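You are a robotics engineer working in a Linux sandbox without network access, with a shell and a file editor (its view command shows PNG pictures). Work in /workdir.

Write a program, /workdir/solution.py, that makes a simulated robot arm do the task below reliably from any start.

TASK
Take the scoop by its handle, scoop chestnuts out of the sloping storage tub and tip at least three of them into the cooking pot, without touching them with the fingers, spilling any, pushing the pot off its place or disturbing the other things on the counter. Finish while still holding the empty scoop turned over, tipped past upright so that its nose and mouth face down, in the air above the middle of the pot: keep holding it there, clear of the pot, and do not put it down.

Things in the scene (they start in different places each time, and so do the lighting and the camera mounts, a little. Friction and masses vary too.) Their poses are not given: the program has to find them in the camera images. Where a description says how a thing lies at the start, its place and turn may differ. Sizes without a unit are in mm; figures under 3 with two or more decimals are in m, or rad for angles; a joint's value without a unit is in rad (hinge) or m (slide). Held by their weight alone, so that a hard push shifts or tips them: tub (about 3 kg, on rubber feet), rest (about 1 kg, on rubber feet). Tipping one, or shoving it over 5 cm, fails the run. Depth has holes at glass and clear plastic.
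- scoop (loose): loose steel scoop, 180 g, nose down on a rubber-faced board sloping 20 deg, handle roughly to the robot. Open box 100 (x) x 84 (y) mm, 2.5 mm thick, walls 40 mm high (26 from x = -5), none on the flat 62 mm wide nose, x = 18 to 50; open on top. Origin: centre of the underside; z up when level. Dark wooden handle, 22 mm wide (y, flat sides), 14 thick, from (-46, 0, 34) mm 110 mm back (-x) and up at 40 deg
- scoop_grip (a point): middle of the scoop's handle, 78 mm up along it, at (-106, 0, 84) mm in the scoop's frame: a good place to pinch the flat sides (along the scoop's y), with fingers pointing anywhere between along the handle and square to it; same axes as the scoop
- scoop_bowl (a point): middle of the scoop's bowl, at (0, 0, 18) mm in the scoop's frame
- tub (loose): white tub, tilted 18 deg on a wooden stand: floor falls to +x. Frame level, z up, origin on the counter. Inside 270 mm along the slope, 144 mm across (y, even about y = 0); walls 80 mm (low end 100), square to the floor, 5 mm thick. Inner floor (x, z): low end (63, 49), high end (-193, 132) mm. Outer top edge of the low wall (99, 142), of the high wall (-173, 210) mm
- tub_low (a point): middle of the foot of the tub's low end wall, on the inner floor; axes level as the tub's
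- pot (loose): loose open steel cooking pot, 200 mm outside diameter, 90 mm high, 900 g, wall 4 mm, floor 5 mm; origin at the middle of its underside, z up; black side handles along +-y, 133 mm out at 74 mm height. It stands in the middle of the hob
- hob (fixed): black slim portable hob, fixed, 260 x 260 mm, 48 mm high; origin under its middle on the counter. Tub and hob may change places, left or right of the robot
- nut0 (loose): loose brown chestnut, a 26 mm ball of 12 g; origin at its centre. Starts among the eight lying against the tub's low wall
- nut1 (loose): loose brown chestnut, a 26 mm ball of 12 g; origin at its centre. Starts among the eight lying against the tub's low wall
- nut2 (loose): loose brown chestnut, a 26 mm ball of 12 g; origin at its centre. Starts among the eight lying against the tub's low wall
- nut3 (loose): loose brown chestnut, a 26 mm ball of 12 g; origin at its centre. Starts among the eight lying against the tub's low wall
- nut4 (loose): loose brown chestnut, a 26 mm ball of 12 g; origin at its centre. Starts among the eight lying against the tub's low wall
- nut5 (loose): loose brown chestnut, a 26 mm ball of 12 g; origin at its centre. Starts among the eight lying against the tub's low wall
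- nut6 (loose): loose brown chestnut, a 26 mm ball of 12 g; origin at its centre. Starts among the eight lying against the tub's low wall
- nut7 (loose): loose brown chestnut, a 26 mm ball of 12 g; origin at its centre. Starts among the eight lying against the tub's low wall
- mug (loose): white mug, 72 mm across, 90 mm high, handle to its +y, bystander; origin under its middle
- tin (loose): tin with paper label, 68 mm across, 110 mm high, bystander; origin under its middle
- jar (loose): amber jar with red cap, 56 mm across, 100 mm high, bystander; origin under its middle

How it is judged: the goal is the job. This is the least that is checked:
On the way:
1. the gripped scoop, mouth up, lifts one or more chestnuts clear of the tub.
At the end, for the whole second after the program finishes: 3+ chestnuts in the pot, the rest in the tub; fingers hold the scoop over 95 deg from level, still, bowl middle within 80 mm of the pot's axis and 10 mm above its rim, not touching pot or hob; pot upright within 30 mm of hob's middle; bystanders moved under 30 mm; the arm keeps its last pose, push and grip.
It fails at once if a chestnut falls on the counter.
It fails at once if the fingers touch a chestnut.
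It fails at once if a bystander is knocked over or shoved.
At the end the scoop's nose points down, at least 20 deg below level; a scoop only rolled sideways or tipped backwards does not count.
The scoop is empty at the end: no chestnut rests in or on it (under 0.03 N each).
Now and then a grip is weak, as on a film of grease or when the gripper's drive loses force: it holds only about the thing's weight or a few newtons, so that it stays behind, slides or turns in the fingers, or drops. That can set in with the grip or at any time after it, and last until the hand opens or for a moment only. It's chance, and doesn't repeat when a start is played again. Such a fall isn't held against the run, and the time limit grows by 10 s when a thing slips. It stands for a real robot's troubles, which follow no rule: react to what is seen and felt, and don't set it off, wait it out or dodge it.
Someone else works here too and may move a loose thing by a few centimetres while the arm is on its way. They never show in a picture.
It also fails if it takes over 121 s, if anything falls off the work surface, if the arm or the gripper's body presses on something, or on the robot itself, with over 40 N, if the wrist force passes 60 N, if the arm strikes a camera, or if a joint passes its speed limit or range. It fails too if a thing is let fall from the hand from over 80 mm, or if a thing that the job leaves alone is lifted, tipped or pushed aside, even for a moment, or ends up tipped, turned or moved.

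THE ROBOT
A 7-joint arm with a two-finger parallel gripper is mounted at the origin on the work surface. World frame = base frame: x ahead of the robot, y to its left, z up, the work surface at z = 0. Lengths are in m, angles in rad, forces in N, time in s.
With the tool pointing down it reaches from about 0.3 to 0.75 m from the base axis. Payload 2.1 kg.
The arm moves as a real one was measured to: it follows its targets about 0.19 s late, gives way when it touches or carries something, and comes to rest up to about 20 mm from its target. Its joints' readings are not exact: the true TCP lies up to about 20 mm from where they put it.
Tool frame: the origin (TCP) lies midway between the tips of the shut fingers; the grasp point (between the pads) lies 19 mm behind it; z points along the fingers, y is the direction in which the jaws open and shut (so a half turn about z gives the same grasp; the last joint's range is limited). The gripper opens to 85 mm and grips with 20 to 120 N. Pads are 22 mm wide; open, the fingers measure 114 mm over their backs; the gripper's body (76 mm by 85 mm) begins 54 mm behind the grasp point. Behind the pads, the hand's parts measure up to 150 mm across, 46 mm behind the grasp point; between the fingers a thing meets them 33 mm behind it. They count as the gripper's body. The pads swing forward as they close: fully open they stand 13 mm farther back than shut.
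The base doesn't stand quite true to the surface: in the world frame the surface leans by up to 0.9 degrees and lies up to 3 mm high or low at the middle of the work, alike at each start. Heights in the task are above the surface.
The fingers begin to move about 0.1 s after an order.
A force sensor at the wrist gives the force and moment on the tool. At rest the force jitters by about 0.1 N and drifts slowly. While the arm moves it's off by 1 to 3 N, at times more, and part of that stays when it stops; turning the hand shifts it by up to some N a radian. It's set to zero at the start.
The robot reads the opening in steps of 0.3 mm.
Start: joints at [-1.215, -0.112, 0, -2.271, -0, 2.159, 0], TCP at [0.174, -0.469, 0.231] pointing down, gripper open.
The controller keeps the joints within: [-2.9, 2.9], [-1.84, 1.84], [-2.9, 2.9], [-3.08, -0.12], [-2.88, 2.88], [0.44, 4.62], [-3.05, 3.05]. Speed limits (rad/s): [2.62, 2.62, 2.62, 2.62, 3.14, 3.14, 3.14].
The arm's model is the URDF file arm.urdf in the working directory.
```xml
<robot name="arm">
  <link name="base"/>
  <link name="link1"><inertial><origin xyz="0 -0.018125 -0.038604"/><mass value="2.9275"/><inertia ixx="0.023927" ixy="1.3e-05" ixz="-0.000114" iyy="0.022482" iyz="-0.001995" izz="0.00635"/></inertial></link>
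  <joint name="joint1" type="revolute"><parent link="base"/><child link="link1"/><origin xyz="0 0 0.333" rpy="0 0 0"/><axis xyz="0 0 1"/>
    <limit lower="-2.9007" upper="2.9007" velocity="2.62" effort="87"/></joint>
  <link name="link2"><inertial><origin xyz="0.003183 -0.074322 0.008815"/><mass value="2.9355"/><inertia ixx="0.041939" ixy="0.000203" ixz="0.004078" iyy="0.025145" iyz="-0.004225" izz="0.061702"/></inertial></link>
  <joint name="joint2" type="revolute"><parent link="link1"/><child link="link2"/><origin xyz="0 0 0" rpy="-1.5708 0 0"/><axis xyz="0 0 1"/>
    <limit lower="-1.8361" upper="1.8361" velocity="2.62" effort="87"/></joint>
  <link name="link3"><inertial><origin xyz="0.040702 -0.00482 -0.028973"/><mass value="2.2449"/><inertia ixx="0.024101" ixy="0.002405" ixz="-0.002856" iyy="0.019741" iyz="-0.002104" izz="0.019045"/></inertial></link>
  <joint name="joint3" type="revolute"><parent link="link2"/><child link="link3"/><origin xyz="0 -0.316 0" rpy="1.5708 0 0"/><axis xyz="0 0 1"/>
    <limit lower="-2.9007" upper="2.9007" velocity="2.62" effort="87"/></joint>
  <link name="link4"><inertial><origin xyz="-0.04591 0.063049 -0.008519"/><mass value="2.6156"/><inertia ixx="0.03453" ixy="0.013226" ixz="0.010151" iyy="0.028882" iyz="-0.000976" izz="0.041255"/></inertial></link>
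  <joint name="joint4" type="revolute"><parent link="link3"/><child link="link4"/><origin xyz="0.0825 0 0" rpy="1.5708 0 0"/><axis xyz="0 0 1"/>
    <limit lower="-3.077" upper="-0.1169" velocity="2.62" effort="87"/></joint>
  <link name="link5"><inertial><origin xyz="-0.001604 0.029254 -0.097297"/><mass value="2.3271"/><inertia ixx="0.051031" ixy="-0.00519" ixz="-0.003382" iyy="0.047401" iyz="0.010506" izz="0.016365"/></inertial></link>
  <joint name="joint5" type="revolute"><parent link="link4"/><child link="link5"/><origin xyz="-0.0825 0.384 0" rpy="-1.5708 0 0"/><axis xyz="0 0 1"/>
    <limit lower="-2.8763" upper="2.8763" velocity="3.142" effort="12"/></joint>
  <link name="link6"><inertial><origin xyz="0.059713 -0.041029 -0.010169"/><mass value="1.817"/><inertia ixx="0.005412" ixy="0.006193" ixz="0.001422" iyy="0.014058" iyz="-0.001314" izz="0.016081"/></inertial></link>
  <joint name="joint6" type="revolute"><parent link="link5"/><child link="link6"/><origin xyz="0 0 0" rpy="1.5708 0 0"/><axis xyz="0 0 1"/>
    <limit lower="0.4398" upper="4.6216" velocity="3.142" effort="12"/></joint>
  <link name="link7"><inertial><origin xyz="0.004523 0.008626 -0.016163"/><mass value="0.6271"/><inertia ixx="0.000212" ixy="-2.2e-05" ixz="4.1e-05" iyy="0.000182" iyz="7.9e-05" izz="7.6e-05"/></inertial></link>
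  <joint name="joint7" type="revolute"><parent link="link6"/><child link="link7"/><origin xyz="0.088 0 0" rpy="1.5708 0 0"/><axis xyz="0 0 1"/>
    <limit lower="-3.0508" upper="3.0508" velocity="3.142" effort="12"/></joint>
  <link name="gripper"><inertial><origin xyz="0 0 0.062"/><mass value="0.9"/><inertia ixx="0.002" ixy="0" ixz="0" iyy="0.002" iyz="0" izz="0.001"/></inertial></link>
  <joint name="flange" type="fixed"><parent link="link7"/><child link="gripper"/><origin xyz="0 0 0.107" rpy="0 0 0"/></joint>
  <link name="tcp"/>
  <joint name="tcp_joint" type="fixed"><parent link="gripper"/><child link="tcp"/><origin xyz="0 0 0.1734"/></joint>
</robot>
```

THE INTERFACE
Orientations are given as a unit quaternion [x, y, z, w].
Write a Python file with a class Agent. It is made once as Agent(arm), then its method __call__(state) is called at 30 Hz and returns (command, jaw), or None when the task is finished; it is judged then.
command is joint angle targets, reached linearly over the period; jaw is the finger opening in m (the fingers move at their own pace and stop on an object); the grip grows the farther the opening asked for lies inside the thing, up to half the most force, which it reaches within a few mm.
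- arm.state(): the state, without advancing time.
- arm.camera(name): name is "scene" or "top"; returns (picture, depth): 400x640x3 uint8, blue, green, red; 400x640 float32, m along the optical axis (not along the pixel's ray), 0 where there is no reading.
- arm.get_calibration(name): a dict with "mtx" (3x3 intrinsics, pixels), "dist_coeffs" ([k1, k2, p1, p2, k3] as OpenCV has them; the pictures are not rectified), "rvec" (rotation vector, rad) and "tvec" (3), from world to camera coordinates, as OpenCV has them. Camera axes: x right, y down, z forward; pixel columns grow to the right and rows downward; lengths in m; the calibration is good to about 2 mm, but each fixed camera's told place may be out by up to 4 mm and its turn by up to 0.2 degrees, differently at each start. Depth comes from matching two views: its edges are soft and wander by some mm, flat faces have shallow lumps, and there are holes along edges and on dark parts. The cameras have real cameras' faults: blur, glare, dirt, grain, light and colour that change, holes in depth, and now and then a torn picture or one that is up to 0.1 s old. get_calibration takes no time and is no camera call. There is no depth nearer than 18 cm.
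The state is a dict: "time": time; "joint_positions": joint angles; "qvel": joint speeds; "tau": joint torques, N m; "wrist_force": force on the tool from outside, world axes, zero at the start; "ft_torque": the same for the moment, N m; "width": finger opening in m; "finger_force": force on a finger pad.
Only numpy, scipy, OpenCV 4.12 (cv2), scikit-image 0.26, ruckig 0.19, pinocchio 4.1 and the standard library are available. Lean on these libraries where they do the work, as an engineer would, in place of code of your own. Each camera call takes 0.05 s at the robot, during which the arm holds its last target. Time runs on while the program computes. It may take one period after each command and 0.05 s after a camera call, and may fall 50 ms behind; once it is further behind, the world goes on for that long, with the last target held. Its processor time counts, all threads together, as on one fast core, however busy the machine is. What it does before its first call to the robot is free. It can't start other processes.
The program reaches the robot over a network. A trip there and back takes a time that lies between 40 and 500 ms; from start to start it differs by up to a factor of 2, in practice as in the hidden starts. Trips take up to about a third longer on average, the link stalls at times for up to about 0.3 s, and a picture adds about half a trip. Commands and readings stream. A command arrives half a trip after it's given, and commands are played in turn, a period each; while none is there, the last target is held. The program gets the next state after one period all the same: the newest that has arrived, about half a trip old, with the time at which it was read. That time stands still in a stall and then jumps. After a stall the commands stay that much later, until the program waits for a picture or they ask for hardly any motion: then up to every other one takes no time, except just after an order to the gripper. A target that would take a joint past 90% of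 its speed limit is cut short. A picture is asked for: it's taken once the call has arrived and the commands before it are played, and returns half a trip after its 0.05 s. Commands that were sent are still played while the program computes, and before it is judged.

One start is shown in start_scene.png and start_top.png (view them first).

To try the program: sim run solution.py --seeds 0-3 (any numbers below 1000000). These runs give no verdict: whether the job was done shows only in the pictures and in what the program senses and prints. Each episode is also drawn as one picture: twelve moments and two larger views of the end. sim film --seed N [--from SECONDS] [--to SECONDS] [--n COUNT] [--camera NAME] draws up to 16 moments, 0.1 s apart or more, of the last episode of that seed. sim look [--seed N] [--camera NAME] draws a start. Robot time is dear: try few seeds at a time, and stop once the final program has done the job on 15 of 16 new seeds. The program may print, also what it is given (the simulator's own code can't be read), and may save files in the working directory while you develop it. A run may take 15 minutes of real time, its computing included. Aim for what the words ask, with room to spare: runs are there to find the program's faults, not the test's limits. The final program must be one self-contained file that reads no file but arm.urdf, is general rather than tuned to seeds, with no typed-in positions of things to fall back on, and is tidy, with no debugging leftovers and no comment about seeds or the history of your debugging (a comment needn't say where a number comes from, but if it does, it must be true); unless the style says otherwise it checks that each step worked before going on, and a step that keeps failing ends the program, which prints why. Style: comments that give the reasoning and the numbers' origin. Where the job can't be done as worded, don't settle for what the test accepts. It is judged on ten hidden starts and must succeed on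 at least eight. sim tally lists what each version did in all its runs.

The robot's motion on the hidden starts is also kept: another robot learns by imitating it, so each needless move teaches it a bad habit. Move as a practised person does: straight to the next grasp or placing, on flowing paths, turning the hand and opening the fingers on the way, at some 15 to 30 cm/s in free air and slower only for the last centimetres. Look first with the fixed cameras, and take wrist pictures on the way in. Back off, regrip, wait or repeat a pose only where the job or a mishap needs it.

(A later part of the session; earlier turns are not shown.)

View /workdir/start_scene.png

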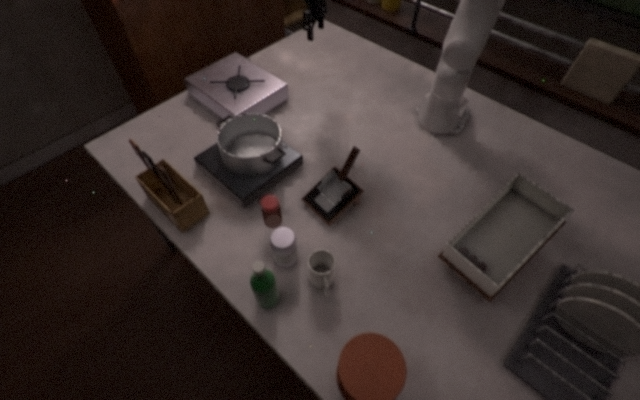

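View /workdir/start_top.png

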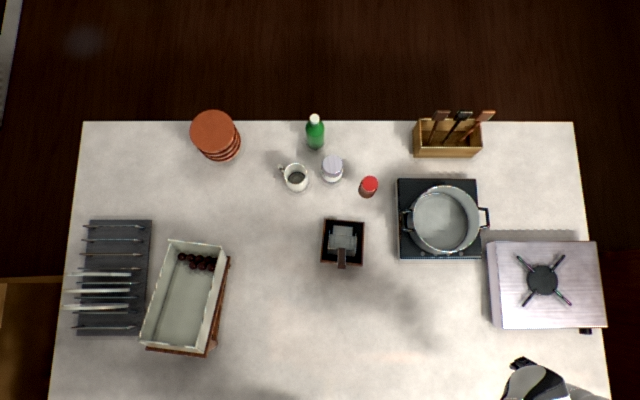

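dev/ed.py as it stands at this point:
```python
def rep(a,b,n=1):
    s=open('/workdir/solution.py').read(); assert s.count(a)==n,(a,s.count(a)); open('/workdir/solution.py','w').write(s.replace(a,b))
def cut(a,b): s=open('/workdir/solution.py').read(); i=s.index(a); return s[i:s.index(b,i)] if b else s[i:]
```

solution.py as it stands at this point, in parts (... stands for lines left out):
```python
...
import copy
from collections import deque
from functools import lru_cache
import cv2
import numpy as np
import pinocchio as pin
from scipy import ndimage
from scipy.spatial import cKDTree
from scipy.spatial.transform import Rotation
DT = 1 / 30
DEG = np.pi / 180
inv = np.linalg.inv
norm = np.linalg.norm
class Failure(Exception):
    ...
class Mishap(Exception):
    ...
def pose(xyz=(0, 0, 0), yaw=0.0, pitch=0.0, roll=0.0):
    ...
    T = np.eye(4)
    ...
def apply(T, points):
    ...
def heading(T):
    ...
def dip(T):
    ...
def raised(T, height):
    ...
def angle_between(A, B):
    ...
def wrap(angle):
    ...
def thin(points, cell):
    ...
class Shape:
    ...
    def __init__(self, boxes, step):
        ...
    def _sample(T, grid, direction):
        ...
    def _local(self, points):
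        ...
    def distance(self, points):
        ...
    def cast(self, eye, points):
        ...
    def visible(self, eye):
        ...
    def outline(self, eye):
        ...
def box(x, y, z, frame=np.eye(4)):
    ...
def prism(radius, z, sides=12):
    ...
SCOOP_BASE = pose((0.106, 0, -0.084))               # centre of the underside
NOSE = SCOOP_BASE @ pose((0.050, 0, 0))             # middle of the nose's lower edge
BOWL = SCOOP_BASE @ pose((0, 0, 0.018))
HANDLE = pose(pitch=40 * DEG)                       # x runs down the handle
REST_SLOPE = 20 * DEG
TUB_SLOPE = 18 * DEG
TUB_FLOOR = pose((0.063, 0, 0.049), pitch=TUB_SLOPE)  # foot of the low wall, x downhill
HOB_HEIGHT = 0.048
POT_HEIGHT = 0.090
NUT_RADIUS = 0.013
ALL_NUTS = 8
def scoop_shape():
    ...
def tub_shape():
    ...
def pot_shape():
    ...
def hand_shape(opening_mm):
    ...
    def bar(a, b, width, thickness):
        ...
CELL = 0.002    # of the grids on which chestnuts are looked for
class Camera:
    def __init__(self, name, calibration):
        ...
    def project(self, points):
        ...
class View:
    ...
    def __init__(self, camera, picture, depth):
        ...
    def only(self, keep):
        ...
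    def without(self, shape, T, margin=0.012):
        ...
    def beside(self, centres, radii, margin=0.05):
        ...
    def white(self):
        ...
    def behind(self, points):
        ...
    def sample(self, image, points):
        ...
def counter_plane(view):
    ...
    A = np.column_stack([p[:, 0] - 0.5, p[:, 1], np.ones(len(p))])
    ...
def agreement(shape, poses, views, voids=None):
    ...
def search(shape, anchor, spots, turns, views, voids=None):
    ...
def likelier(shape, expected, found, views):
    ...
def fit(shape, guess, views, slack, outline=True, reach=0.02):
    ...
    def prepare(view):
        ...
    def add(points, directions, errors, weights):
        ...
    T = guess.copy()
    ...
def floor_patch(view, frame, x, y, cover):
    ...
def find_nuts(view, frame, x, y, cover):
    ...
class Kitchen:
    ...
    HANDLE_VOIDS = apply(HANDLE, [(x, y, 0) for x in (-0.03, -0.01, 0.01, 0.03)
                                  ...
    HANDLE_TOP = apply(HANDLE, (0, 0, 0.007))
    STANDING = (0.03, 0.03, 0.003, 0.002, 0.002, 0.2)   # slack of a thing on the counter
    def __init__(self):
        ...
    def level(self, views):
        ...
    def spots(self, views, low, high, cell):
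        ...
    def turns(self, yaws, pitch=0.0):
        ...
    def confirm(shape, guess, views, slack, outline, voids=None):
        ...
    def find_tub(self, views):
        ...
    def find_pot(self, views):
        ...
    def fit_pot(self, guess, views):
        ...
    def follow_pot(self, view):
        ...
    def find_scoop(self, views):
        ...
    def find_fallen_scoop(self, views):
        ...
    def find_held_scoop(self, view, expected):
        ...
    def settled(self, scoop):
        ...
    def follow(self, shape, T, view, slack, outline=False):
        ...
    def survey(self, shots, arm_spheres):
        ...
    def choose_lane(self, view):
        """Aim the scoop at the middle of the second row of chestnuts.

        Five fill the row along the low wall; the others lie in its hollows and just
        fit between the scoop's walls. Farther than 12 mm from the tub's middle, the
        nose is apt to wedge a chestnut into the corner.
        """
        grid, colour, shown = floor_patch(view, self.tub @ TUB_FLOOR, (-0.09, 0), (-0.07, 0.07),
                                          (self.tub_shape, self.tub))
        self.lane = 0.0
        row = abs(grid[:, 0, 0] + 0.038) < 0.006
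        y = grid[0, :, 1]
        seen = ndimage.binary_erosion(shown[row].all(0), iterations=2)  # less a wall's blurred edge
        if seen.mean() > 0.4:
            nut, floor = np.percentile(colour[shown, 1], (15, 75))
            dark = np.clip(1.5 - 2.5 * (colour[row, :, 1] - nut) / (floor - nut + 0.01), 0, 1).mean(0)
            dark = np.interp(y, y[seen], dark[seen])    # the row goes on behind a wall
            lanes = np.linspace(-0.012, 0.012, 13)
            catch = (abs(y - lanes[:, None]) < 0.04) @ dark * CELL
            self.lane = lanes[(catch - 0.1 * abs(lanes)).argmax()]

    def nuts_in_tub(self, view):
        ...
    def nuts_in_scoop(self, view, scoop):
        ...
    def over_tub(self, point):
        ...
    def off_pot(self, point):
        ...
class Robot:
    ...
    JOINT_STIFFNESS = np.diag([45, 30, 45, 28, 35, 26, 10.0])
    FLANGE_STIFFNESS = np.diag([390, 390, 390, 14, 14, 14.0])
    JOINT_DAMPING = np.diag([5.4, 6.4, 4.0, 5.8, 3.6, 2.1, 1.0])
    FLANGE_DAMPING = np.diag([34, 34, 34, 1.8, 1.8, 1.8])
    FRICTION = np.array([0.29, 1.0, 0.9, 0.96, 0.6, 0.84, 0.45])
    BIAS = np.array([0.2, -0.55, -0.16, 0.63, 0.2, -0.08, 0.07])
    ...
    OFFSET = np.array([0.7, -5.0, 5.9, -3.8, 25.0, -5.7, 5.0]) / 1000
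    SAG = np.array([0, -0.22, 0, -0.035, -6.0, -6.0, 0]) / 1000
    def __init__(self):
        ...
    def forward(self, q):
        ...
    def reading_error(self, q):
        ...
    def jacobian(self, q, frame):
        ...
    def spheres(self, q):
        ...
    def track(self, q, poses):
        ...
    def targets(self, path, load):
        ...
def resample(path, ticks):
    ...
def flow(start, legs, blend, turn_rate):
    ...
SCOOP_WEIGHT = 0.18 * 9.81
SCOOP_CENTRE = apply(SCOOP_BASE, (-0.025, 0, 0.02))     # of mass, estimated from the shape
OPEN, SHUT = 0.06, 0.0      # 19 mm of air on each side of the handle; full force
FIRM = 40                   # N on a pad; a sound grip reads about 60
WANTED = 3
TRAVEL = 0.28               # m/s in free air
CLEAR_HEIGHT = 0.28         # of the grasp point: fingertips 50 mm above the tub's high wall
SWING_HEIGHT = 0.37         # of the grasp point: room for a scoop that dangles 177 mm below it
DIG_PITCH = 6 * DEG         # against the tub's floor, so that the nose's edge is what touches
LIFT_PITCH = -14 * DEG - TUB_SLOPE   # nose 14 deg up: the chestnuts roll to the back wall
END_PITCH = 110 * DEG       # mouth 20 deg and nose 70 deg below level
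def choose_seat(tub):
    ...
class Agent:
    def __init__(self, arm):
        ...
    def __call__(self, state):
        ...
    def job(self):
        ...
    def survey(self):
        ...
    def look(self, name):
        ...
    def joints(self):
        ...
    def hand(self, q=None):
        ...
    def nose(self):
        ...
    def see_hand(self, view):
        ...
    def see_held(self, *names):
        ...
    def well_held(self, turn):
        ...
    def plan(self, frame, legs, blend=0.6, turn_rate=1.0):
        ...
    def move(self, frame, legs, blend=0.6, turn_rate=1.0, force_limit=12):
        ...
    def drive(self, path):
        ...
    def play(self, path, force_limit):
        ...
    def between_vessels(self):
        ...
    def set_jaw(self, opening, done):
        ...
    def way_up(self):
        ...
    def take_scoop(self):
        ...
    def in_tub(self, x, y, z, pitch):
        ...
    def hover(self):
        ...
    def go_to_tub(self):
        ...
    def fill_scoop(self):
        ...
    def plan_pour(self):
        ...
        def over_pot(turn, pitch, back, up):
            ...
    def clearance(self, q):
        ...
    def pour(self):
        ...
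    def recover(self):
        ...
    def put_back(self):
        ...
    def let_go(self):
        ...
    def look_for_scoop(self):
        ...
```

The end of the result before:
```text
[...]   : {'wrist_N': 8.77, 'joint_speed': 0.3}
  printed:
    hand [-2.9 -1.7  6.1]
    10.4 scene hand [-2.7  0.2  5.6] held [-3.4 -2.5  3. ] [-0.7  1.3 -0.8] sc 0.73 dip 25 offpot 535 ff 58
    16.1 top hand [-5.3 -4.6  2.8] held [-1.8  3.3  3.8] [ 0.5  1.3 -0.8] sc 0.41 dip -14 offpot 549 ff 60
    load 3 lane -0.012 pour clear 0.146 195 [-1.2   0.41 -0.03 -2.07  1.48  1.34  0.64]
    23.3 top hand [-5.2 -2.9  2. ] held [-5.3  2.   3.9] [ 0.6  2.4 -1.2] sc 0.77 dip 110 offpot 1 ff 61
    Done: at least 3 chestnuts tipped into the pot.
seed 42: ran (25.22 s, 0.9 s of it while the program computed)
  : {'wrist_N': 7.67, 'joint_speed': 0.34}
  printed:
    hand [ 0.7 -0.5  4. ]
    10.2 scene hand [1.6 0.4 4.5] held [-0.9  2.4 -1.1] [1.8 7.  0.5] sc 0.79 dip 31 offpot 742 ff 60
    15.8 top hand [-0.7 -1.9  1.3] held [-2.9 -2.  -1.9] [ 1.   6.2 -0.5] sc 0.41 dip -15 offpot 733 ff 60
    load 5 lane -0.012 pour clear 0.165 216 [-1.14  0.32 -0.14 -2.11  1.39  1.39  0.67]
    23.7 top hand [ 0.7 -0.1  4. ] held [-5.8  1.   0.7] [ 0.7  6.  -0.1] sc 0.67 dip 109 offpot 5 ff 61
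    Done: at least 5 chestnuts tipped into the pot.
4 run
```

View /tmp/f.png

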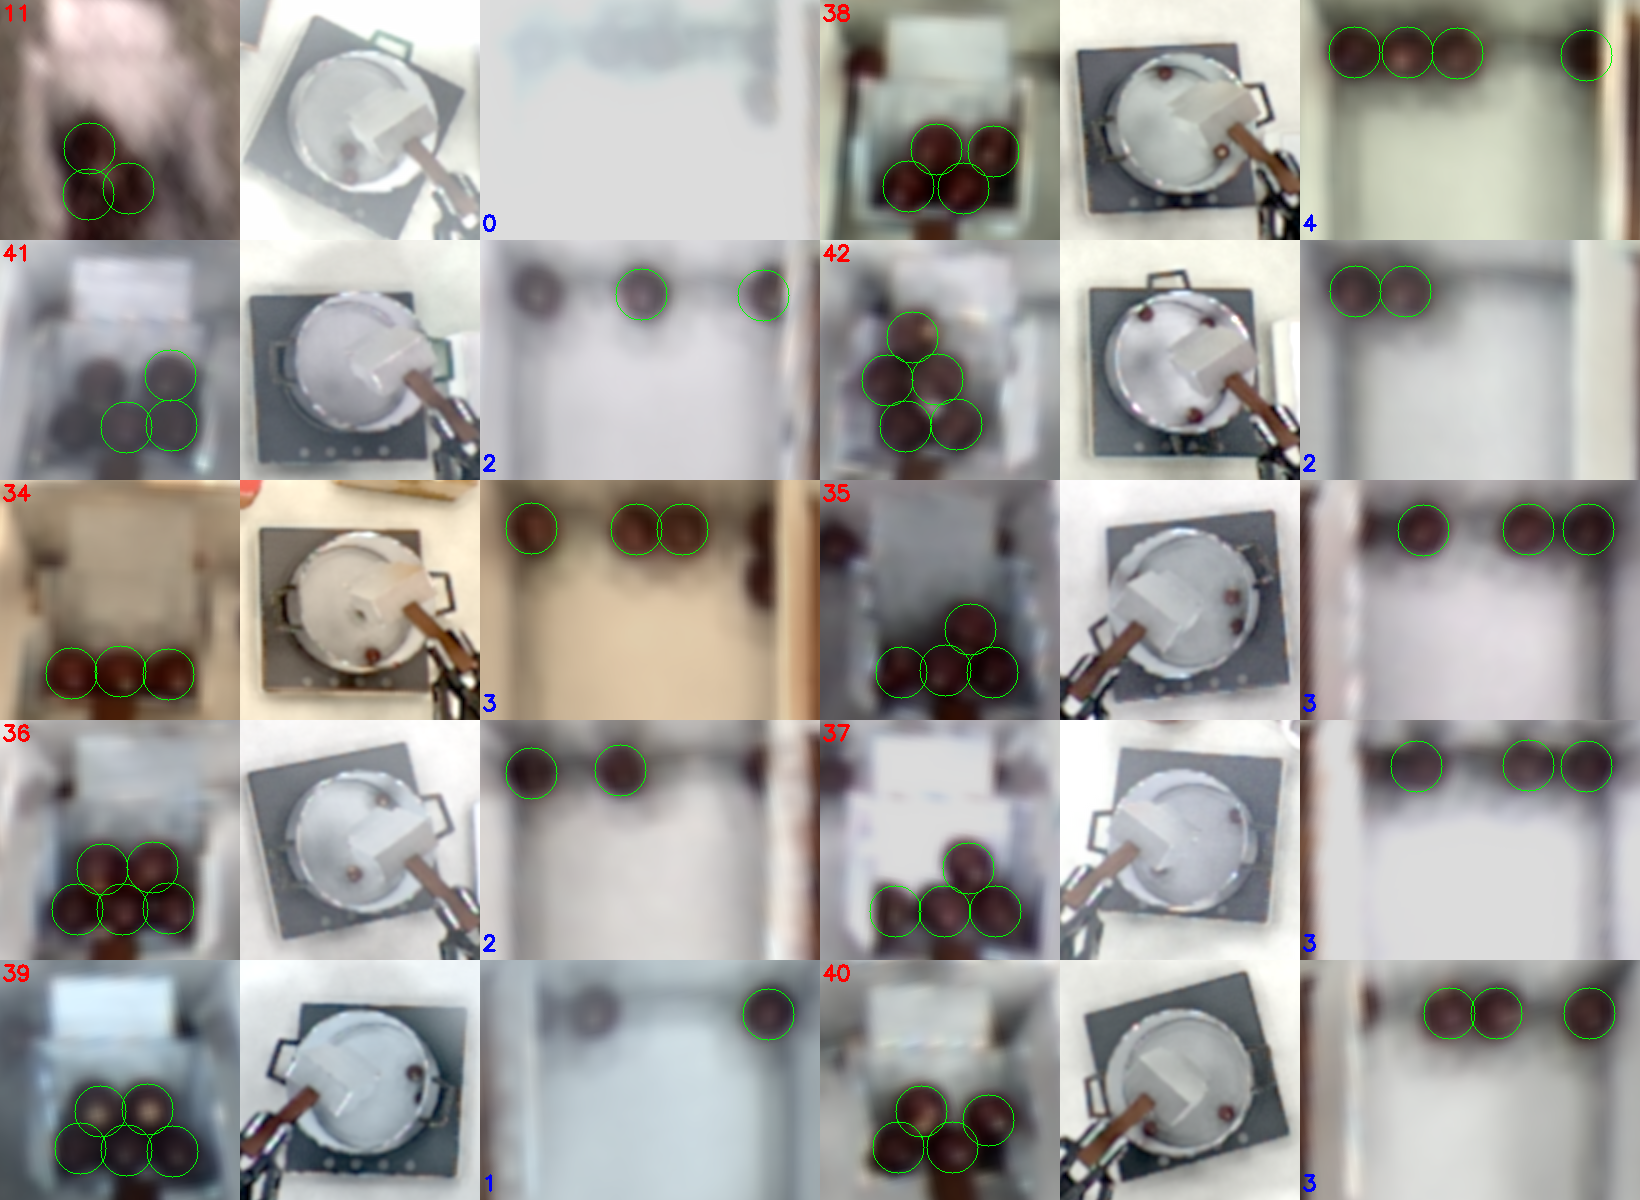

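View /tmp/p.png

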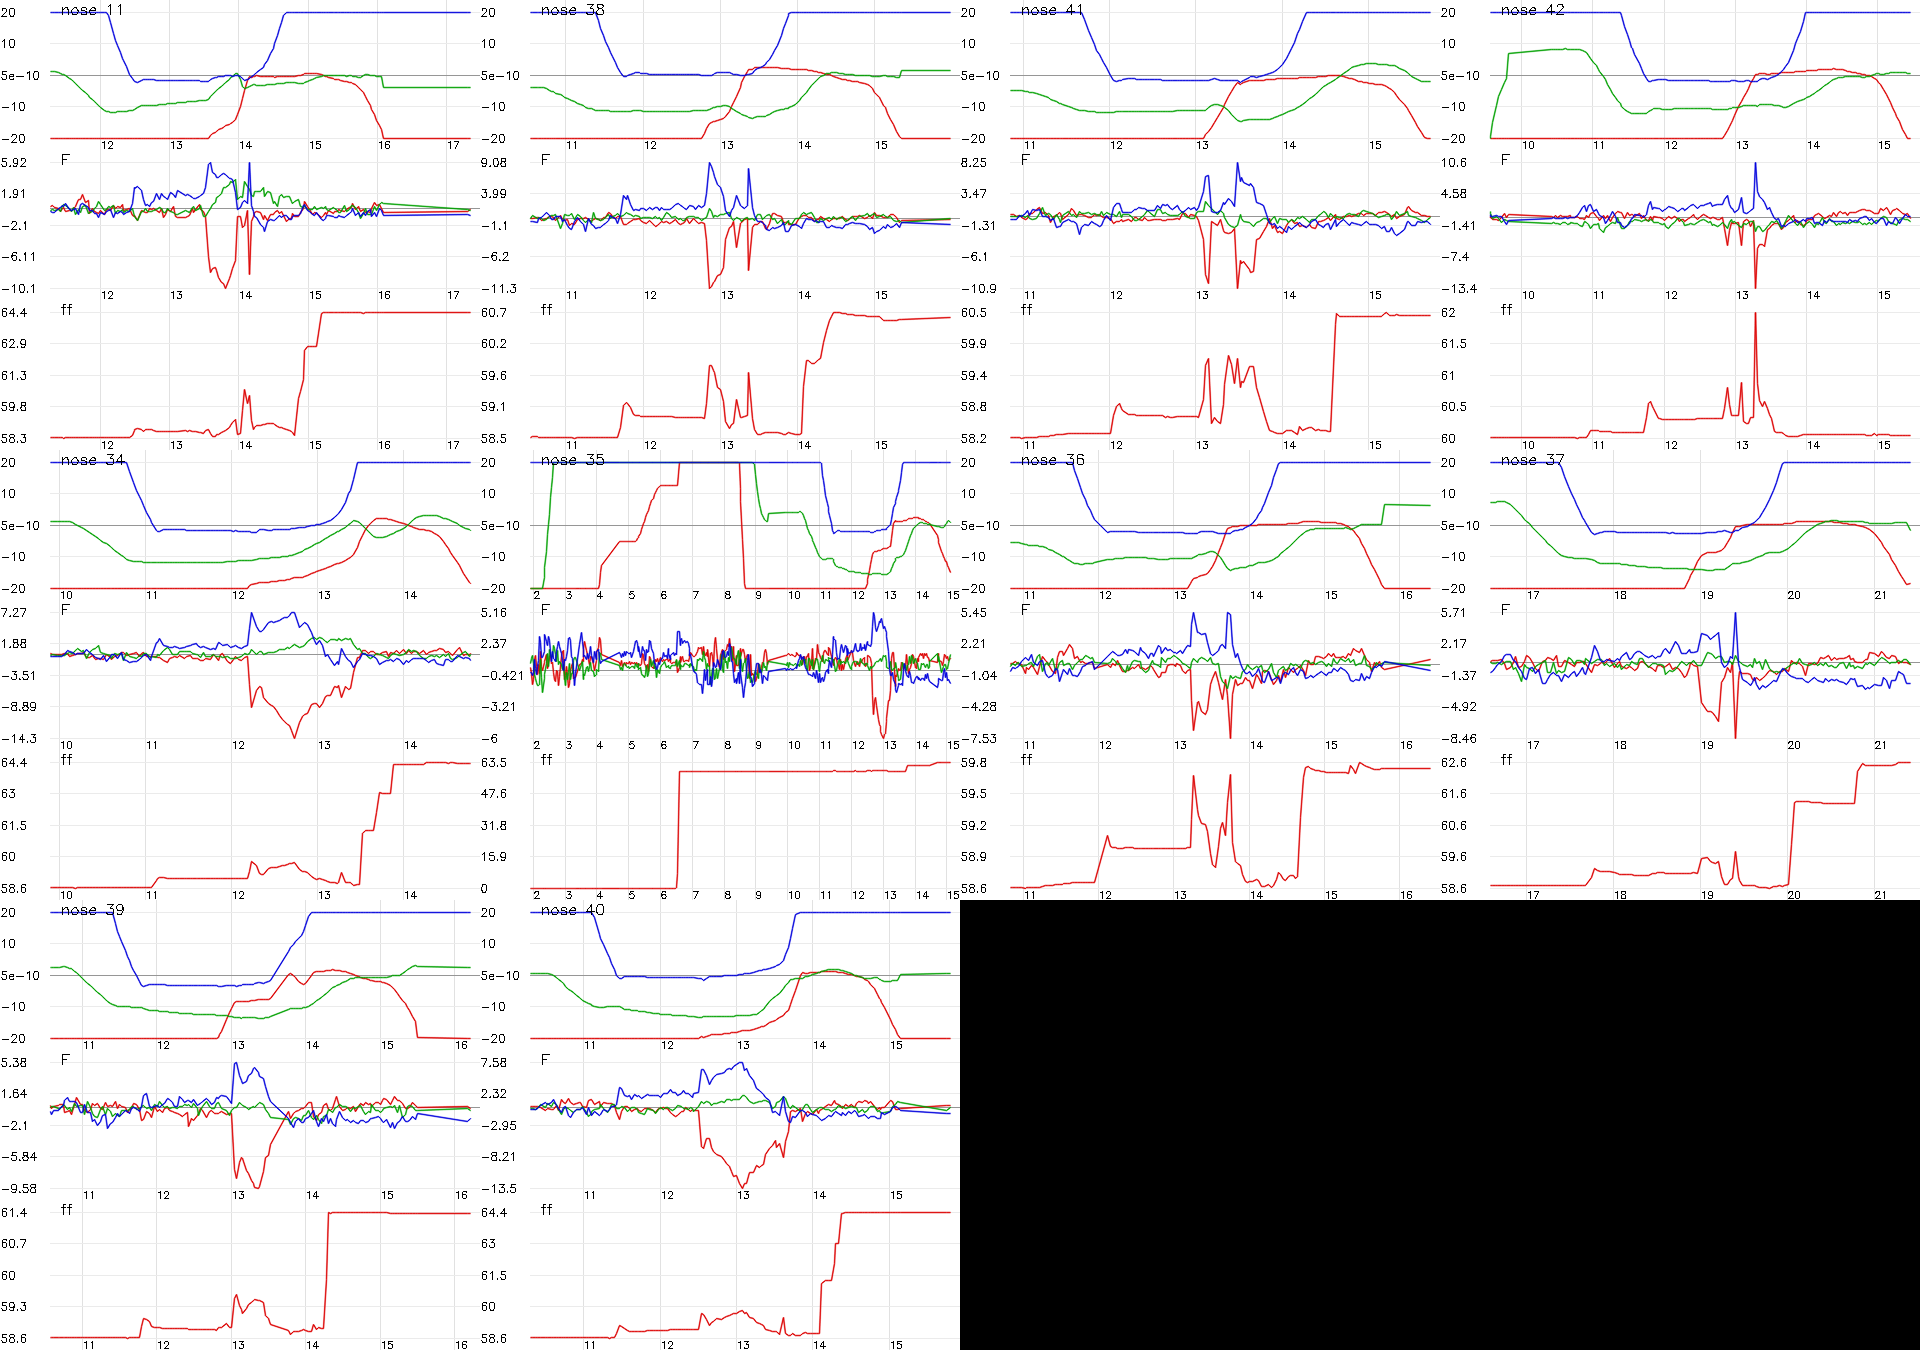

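```bash
cd /workdir/dev; python - <<'E'
from ed import *
rep("np.linspace(-0.012, 0.012, 13)","np.linspace(-0.009, 0.009, 7)"); rep("Farther than 12 mm","Farther than 9 mm")
E
cd ..; awk 'length>104{print NR": "$0}' solution.py; sed -n '1,30p;/^def floor_patch/,/^class Agent/p' solution.py
```

```text
962:         above = inv(self.seat) @ pose((0, 0, -0.075)) @ self.seat   # fingertips 25 mm over the handle's end
1052:             yield from self.move(self.held @ NOSE, [(self.in_tub(*key), speed) for key, speed in stroke],
"""Scoop chestnuts out of the sloping tub and tip them into the pot.

Seeing: every thing is a set of boxes, found by a search in the depth pictures
and then fitted to depth and outline. The hand is fitted in the same pictures,
which cancels the errors of both the joint readings and the camera mounts.
Moving: the arm is soft and has joint friction, so its targets lead the wanted
path by what friction, damping and load take away. The softness is put to use
in the tub, where the nose is laid a few mm "into" the floor and the low wall.

Lengths are in m and angles in rad; poses are 4x4 matrices.
"""
import copy
from collections import deque
from functools import lru_cache

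import cv2
import numpy as np
import pinocchio as pin
from scipy import ndimage
from scipy.spatial import cKDTree
from scipy.spatial.transform import Rotation

DT = 1 / 30
DEG = np.pi / 180
inv = np.linalg.inv
norm = np.linalg.norm


class Failure(Exception):
    """A step cannot be made to work."""
def floor_patch(view, frame, x, y, cover):
    """Look at the layer of chestnuts on a frame's plane z = 0, within limits x and y.

    Returns a grid of (x, y), its colours, and which cells show: not hidden by the
    arm or by cover, the (shape, pose) of the vessel itself.
    """
    grid = np.mgrid[x[0]:x[1]:CELL, y[0]:y[1]:CELL].transpose(1, 2, 0) + CELL / 2
    points = apply(frame, np.dstack([grid, np.full(grid.shape[:2], NUT_RADIUS)]))
    shape, T = cover
    hit = shape.cast(apply(inv(T), view.camera.eye), apply(inv(T), points.reshape(-1, 3)))
    shown = (hit.reshape(grid.shape[:2]) > 1) & ~(view.behind(points) < -0.1)
    return grid, view.sample(view.colour, points) / view.white(), shown


def find_nuts(view, frame, x, y, cover):
    """Centres (x, y) of the chestnuts that are plain to see in a floor_patch."""
    grid, colour, shown = floor_patch(view, frame, x, y, cover)
    if not shown.any():
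        return np.zeros((0, 2))

    # Chestnuts are both redder and darker than steel or white plastic; a shadow is only
    # darker. Glare thins out the colour, so redness is taken against the most there is.
    _, green, red = colour.transpose(2, 0, 1)
    redness = ndimage.gaussian_filter((red - green) / (red + green + 0.1), 1)
    redness -= np.percentile(redness[shown], 30)
    redness /= max(np.percentile(redness[shown], 95), 0.06)
    dark = green < np.percentile(green[shown], 65)
    brown = np.where(dark, np.clip(5 * (redness - 0.4), -1, 1), -0.5) * shown

    # Lay discs on the brown one by one and let them all settle, for as long as
    # one more explains a good part of a chestnut's area, which a slanting view stretches.
    eye = apply(inv(frame), view.camera.eye)
    squareness = eye[2] / norm(eye)
    disc = np.float32(norm(np.mgrid[-6:7, -6:7], axis=0) * CELL < NUT_RADIUS)
    possible = ((grid > np.add([x[0], y[0]], 0.008)) & (grid < np.add([x[1], y[1]], -0.008))).all(2)
    cells = grid[brown > 0]
    nuts, left = np.zeros((0, 2)), brown
    while len(nuts) < ALL_NUTS:
        gain = cv2.filter2D(np.maximum(left, 0), -1, disc, borderType=cv2.BORDER_CONSTANT)
        trial = np.vstack([nuts, grid[possible][gain[possible].argmax()]])
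        for _ in range(8):
            distance, owner = cKDTree(trial).query(cells)
            near = distance < 1.4 * NUT_RADIUS
            for i in np.unique(owner[near]):
                trial[i] = cells[near & (owner == i)].mean(0)
        uncovered = brown * (norm(grid[:, :, None] - trial, axis=3).min(2) > NUT_RADIUS)
        if (left.sum() - uncovered.sum()) / disc.sum() * squareness < 0.27:
            break
        nuts, left = trial, uncovered
    return nuts


class Kitchen:
    """Where the counter, the tub, the pot and the lying scoop are."""

    # Air beside and behind the handle, which tells it from a wall's rim.
    HANDLE_VOIDS = apply(HANDLE, [(x, y, 0) for x in (-0.03, -0.01, 0.01, 0.03)
                                  for y in (-0.028, 0.028)] + [(-0.052, y, 0) for y in (-0.01, 0.01)])
    HANDLE_TOP = apply(HANDLE, (0, 0, 0.007))
    STANDING = (0.03, 0.03, 0.003, 0.002, 0.002, 0.2)   # slack of a thing on the counter

    def __init__(self):
        self.scoop_shape, self.tub_shape, self.pot_shape = scoop_shape(), tub_shape(), pot_shape()
        bed = box((-48, 0), (-40, 40), (0, 16), SCOOP_BASE)     # half a chestnut deep
        self.laden_shape = Shape(self.scoop_shape.boxes + [bed], 0.004)
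        self.counter = self.tub = self.pot = self.scoop = None
        self.lane = 0.0         # the y in the tub along which to scoop
        self.things = None      # search tree of all surfaces but the counter, arm and scoop

    def level(self, views):
        """Find the counter's lean, and scale each camera's depth by its known height."""
        planes = [counter_plane(view) for view in views]
        for view, plane in zip(views, planes):
            view.camera.depth_scale *= view.camera.eye[2] / (view.camera.eye[2] - plane[2])
        slope_x, slope_y, _ = np.mean(planes, axis=0)
        self.counter = pose((0.5, 0, 0), pitch=-slope_x, roll=slope_y)

    def spots(self, views, low, high, cell):
        """Surface points within the arm's reach and a band of heights."""
        points = np.vstack([view.points for view in views])
        height = (points - self.counter[:3, 3]) @ self.counter[:3, 2]
        points = points[(height > low) & (height < high)]
        points = points[(norm(points[:, :2], axis=1) < 0.85) & (points[:, 0] > 0.15)]
        return points[thin(points, cell)]

    def turns(self, yaws, pitch=0.0):
        return [self.counter @ pose(yaw=yaw, pitch=pitch) for yaw in yaws]

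    @staticmethod
    def confirm(shape, guess, views, slack, outline, voids=None):
        if guess is None:
            return None
        T = fit(shape, guess, views, slack, outline)
        return T if agreement(shape, [T], views, voids)[0] > 0.35 else None

    def find_tub(self, views):
        anchor = apply(TUB_FLOOR, (-0.2, 0, 0))
        guess = search(self.tub_shape, anchor,
                       self.spots(views, anchor[2] - 0.003, anchor[2] + 0.003, 0.02),
                       self.turns(np.arange(-90, 91, 10) * DEG), views)
        return self.confirm(self.tub_shape, guess, views, self.STANDING, False)

    def find_pot(self, views):
        floor = HOB_HEIGHT + 0.005
        guess = search(self.pot_shape, np.array([0, 0, 0.005]),
                       self.spots(views, floor - 0.004, floor + 0.004, 0.015), self.turns([0]), views)
        return None if guess is None else self.fit_pot(guess, views)

    def fit_pot(self, guess, views):
        """Fit the pot by its wall alone: in depth its floor looks just like the hob."""
        walls = [view.only(abs(view.points[:, 2] - guess[2, 3] - 0.06) < 0.035) for view in views]
        slack = (0.05, 0.05, 0.001, 0.002, 0.002, 0.002)
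        guess = fit(self.pot_shape, guess, walls, slack, outline=False, reach=0.05)
        return self.confirm(self.pot_shape, guess, walls, slack, False)

    def follow_pot(self, view):
        pot = self.fit_pot(self.pot, [view])
        if pot is not None:
            self.pot = pot

    def find_scoop(self, views):
        """The scoop on its rest, where the grip point stands about 160 mm high."""
        guess = search(self.scoop_shape, self.HANDLE_TOP, self.spots(views, 0.14, 0.18, 0.012),
                       self.turns(np.arange(-75, 76, 15) * DEG, REST_SLOPE), views, self.HANDLE_VOIDS)
        return self.settled(self.confirm(self.scoop_shape, guess, views, [0.02] * 3 + [0.1] * 3,
                                         True, self.HANDLE_VOIDS))

    def find_fallen_scoop(self, views):
        """The scoop, mouth more or less up, among the surfaces that are new."""
        spots = self.spots(views, 0.025, 0.28, 0.012)
        spots = spots[self.things.query(spots)[0] > 0.018]
        turns = [pose(yaw=yaw * DEG, pitch=pitch * DEG, roll=roll * DEG) for yaw in range(0, 360, 15)
                 for pitch in (-20, 0, 20, 40) for roll in (-20, 0, 20)]
        guess = search(self.scoop_shape, self.HANDLE_TOP, spots[::len(spots) // 150 + 1], turns,
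                       views, self.HANDLE_VOIDS)
        return self.settled(self.confirm(self.scoop_shape, guess, views, [0.02] * 3 + [0.3] * 3,
                                         True, self.HANDLE_VOIDS))

    def find_held_scoop(self, view, expected):
        """The scoop in the hand, where flat pads let it slide and turn only in their plane."""
        # With the nose up there may be chestnuts in the bowl, which are not its floor.
        shape = self.laden_shape if dip(expected) < 0 else self.scoop_shape
        slides = apply(expected, np.mgrid[-3:4, :1, -4:2].reshape(3, -1).T * 0.007)
        turns = [expected @ pose(pitch=pitch * DEG) for pitch in range(-80, 81, 5)]
        guess = likelier(shape, expected, search(shape, np.zeros(3), slides, turns, [view]), [view])
        if dip(guess) < 5 * DEG:
            x, y, z = apply(inv(guess @ SCOOP_BASE), view.points).T
            view = view.only((x < -0.05) | (x > 0.018) | (abs(y) > 0.042) | (z < 0.008))
        T = fit(self.scoop_shape, guess, [view], (0.005, 0.005, 0.005, 0.015, 0.08, 0.015))
        return T if agreement(shape, [T], [view])[0] > 0.3 else None

    def settled(self, scoop):
        """The rest's slope is known better than the cameras can measure it."""
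        if scoop is not None:
            resting, = self.turns([heading(scoop)], REST_SLOPE)
            if angle_between(scoop, resting) < 6 * DEG:
                scoop[:3, :3] = resting[:3, :3]
        return scoop

    def follow(self, shape, T, view, slack, outline=False):
        """Find a thing again that someone may have slid by a few centimetres."""
        shifts = np.mgrid[-7:8, -7:8, :1].reshape(3, -1).T * 0.009
        turns = [pose(yaw=yaw * DEG) @ T for yaw in (-20, -10, 0, 10, 20)]
        found = search(shape, np.zeros(3), T[:3, 3] + shifts, turns, [view])
        guess = likelier(shape, T, found, [view])
        return self.confirm(shape, guess, [view], np.multiply(slack, 1 if guess is T else 3), outline)

    def survey(self, shots, arm_spheres):
        """Find everything in a (camera, picture, depth) from the top and from the side."""
        self.level([View(*shot) for shot in shots])
        top, scene = views = [View(*shot) for shot in shots]
        self.tub, self.pot = self.find_tub(views), self.find_pot(views)
        if self.tub is None or self.pot is None:
            return False
        # The cameras disagree by some mm. The scene camera, which guides the hand,
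        # sets the frame, and the top camera is shifted to suit it.
        gaps = []
        for shape, T in ((self.tub_shape, self.tub), (self.pot_shape, self.pot)):
            T[:] = fit(shape, T, [scene], self.STANDING, False)
            gaps.append((T - fit(shape, T, [top], self.STANDING, False))[:2, 3])
        top.camera.eye[:2] += np.mean(gaps, axis=0)
        views = [View(*shots[0]).beside(*arm_spheres), scene.beside(*arm_spheres)]
        self.scoop = self.find_scoop(views)
        if self.scoop is None:
            return False
        self.choose_lane(views[0])
        points = np.vstack([view.without(self.scoop_shape, self.scoop).points for view in views])
        points = points[(points[:, 2] > 0.02) & (norm(points, axis=1) < 1.2)]
        self.things = cKDTree(points[thin(points, 0.01)])
        return True

    def choose_lane(self, view):
        """Aim the scoop at the middle of the second row of chestnuts.

        Five fill the row along the low wall; the others lie in its hollows and just
        fit between the scoop's walls. Farther than 9 mm from the tub's middle, the
        nose is apt to wedge a chestnut into the corner.
        """
        grid, colour, shown = floor_patch(view, self.tub @ TUB_FLOOR, (-0.09, 0), (-0.07, 0.07),
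                                          (self.tub_shape, self.tub))
        self.lane = 0.0
        row = abs(grid[:, 0, 0] + 0.038) < 0.006
        y = grid[0, :, 1]
        seen = ndimage.binary_erosion(shown[row].all(0), iterations=2)  # less a wall's blurred edge
        if seen.mean() > 0.4:
            nut, floor = np.percentile(colour[shown, 1], (15, 75))
            dark = np.clip(1.5 - 2.5 * (colour[row, :, 1] - nut) / (floor - nut + 0.01), 0, 1).mean(0)
            dark = np.interp(y, y[seen], dark[seen])    # the row goes on behind a wall
            lanes = np.linspace(-0.009, 0.009, 7)
            catch = (abs(y - lanes[:, None]) < 0.04) @ dark * CELL
            self.lane = lanes[(catch - 0.1 * abs(lanes)).argmax()]

    def nuts_in_tub(self, view):
        return len(find_nuts(view, self.tub @ TUB_FLOOR, (-0.09, 0.002), (-0.074, 0.074),
                             (self.tub_shape, self.tub)))

    def nuts_in_scoop(self, view, scoop):
        """The number seen, and whether the view is clear: under glare nothing is dark."""
        patch = (view, scoop @ SCOOP_BASE @ pose((0, 0, 0.0025)), (-0.05, 0.05), (-0.044, 0.044),
                 (self.scoop_shape, scoop))
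        in_bowl = find_nuts(*patch)[:, 0] < 0.012       # beside the nose one sees into the tub
        return int(in_bowl.sum()), np.percentile(floor_patch(*patch)[1][..., 1], 3) < 0.25

    def over_tub(self, point):
        x, y, _ = apply(inv(self.tub), point)
        return -0.17 < x < 0.1 and abs(y) < 0.05

    def off_pot(self, point):
        """Distance of a point from the pot's axis."""
        return norm((point - self.pot[:3, 3])[:2])


# ------------------------------------------------------------------- moving

class Robot:
    """Kinematics, and the targets that make the soft arm follow a path."""

    # Controller and friction, from a regression on the arm's logged torques.
    JOINT_STIFFNESS = np.diag([45, 30, 45, 28, 35, 26, 10.0])
    FLANGE_STIFFNESS = np.diag([390, 390, 390, 14, 14, 14.0])
    JOINT_DAMPING = np.diag([5.4, 6.4, 4.0, 5.8, 3.6, 2.1, 1.0])
    FLANGE_DAMPING = np.diag([34, 34, 34, 1.8, 1.8, 1.8])
    FRICTION = np.array([0.29, 1.0, 0.9, 0.96, 0.6, 0.84, 0.45])
    BIAS = np.array([0.2, -0.55, -0.16, 0.63, 0.2, -0.08, 0.07])
    # True minus read joint angles: an offset, and a sag per N m of gravity torque.
    # From a regression on where the cameras see the hand and the held scoop.
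    OFFSET = np.array([0.7, -5.0, 5.9, -3.8, 25.0, -5.7, 5.0]) / 1000
    SAG = np.array([0, -0.22, 0, -0.035, -6.0, -6.0, 0]) / 1000

    def __init__(self):
        self.model = pin.buildModelFromUrdf("arm.urdf")
        self.data = self.model.createData()
        self.tcp, self.flange = self.model.getFrameId("tcp"), self.model.getFrameId("gripper")
        self.low, self.high = self.model.lowerPositionLimit, self.model.upperPositionLimit

    def forward(self, q):
        pin.framesForwardKinematics(self.model, self.data, q)
        return self.data.oMf[self.tcp].homogeneous

    def reading_error(self, q):
        return self.OFFSET + self.SAG * pin.computeGeneralizedGravity(self.model, self.data, q)

    def jacobian(self, q, frame):
        return pin.computeFrameJacobian(self.model, self.data, q, frame, pin.LOCAL_WORLD_ALIGNED)

    def spheres(self, q):
        """Centres and radii of balls that cover the hand (2), the wrist (7) and the arm."""
        hand = apply(self.forward(q), [(0, 0, -z) for z in (0.04, 0.11, 0.19, 0.26, 0.32)]
                     + [(0.045, 0.045, -0.19)])
        wrist = apply(self.data.oMi[5].homogeneous, [(0, 0, 0), (0, 0.08, 0), (0, 0.08, -0.1)])
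        shoulder, elbow = (self.data.oMi[j].translation for j in (2, 4))
        links = [np.linspace(a, b, 5)[1:] for a, b in ((wrist[0], elbow), (elbow, shoulder),
                                                       (shoulder, np.zeros(3)))]
        radii = [0.05, 0.07, 0.055, 0.06, 0.065, 0.04, 0.07, 0.065, 0.055] + [0.11] * 12
        return np.vstack([hand, wrist] + links), np.array(radii)

    def track(self, q, poses):
        """Joint angles along a dense path of TCP poses; None if it is out of reach."""
        path = []
        for T in poses:
            for _ in range(12):
                now = self.forward(q)
                error = np.concatenate([T[:3, 3] - now[:3, 3], pin.log3(T[:3, :3] @ now[:3, :3].T)])
                if norm(error) < 2e-5:
                    break
                J = self.jacobian(q, self.tcp)
                J_inv = J.T @ inv(J @ J.T + 1e-4 * np.eye(6))
                step = J_inv @ error
                # The spare joint keeps the elbow up and the joints off their ends.
                # It moves only in proportion to the hand, never on its own.
                ease = 6 * (np.maximum(self.low + 0.5 - q, 0) - np.maximum(q - self.high + 0.5, 0))
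                ease = (ease - q * (0, 0, 1.5, 0, 0.3, 0, 0)) * min(norm(step), 0.3)
                q = q + np.clip(step + ease - J_inv @ (J @ ease), -0.3, 0.3)
            if norm(error) > 1e-3 or np.minimum(q - self.low, self.high - q).min() < 0.05:
                return None
            path.append(q)
        # Slow the whole move down if a joint would pass 60% of its speed limit.
        haste = max((abs(np.diff(path, axis=0)) / DT / self.model.velocityLimit).max() / 0.6, 1)
        ticks = np.linspace(0, len(path) - 1, round(len(path) * haste))
        return resample(np.array(path), ticks) if haste < 3 else None

    def targets(self, path, load):
        """Targets that lead the path by the torque it takes, over the stiffness."""
        speeds = np.gradient(np.pad(path, ((1, 1), (0, 0)), "edge"), DT, axis=0)
        accelerations = np.gradient(speeds, DT, axis=0)
        # Friction changes sign over a few periods, so that the targets stay smooth.
        sliding = ndimage.gaussian_filter1d(np.tanh(speeds / 0.008), 1.5, axis=0, mode="constant")
        for q, v, a, s in zip(path, speeds[1:], accelerations[1:], sliding[1:]):
            J = self.jacobian(q, self.flange)
            torque = (self.FRICTION * s + self.BIAS + pin.crba(self.model, self.data, q) @ a
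                      + (self.JOINT_DAMPING + J.T @ self.FLANGE_DAMPING @ J) @ v)
            if load is not None:
                lift = np.array([0, 0, SCOOP_WEIGHT])
                moment = np.cross(self.forward(q)[:3, :3] @ load, lift)
                torque += self.jacobian(q, self.tcp).T @ np.concatenate([lift, moment])
            lead = np.linalg.solve(self.JOINT_STIFFNESS + J.T @ self.FLANGE_STIFFNESS @ J, torque)
            yield np.clip(q + lead - self.reading_error(q), self.low + 0.02, self.high - 0.02)


def resample(path, ticks):
    return np.column_stack([np.interp(ticks, np.arange(len(path)), joint) for joint in path.T])


def flow(start, legs, blend, turn_rate):
    """Poses, one per period, through legs of (pose, speed).

    Straight legs at constant speed are averaged over a window of blend seconds,
    which rounds the corners and eases the start and the stop.
    """
    keys = np.array([start] + [T for T, _ in legs])
    times = np.cumsum([0] + [max(norm(B[:3, 3] - A[:3, 3]) / speed, angle_between(A, B) / turn_rate, DT)
                             for A, (B, speed) in zip(keys, legs)])
    angles = np.unwrap(Rotation.from_matrix(keys[:, :3, :3]).as_euler("ZXY"), axis=0)
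    t = np.arange(-blend / 2, times[-1] + blend / 2 + DT, DT)
    values = np.column_stack([np.interp(t, times, v) for v in np.hstack([keys[:, :3, 3], angles]).T])
    window = np.hanning(2 * int(blend / 2 / DT) + 1)
    values = ndimage.convolve1d(values, window / window.sum(), axis=0, mode="nearest")
    poses = np.tile(np.eye(4), (len(t), 1, 1))
    poses[:, :3, :3] = Rotation.from_euler("ZXY", values[:, 3:]).as_matrix()
    poses[:, :3, 3] = values[:, :3]
    return poses


# ------------------------------------------------------------------ the job

SCOOP_WEIGHT = 0.18 * 9.81
SCOOP_CENTRE = apply(SCOOP_BASE, (-0.025, 0, 0.02))     # of mass, estimated from the shape
OPEN, SHUT = 0.06, 0.0      # 19 mm of air on each side of the handle; full force
FIRM = 40                   # N on a pad; a sound grip reads about 60
WANTED = 3
TRAVEL = 0.28               # m/s in free air
CLEAR_HEIGHT = 0.28         # of the grasp point: fingertips 50 mm above the tub's high wall
SWING_HEIGHT = 0.37         # of the grasp point: room for a scoop that dangles 177 mm below it
DIG_PITCH = 6 * DEG         # against the tub's floor, so that the nose's edge is what touches
LIFT_PITCH = -14 * DEG - TUB_SLOPE   # nose 14 deg up: the chestnuts roll to the back wall
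END_PITCH = 110 * DEG       # mouth 20 deg and nose 70 deg below level


def choose_seat(tub):
    """Where the scoop should sit in the tool frame.

    The fingers point 35 deg across the handle: steep enough to keep the hand above
    the tub's walls while the nose comes up, flat enough to keep the wrist high when
    the scoop is turned over. A tub near the base calls for up to 48 deg, or the elbow
    would fold to its limit. They pinch 3 mm above the grip point, which keeps the
    handle's end off the knuckles.
    """
    across = np.interp(norm(tub[:2, 3]), (0.46, 0.54), (48, 35)) * DEG
    grasp_point = HANDLE @ pose((-0.003, 0, 0), pitch=across - np.pi / 2, roll=np.pi)
    return inv(grasp_point @ pose((0, 0, 0.019)))


class Agent:
```

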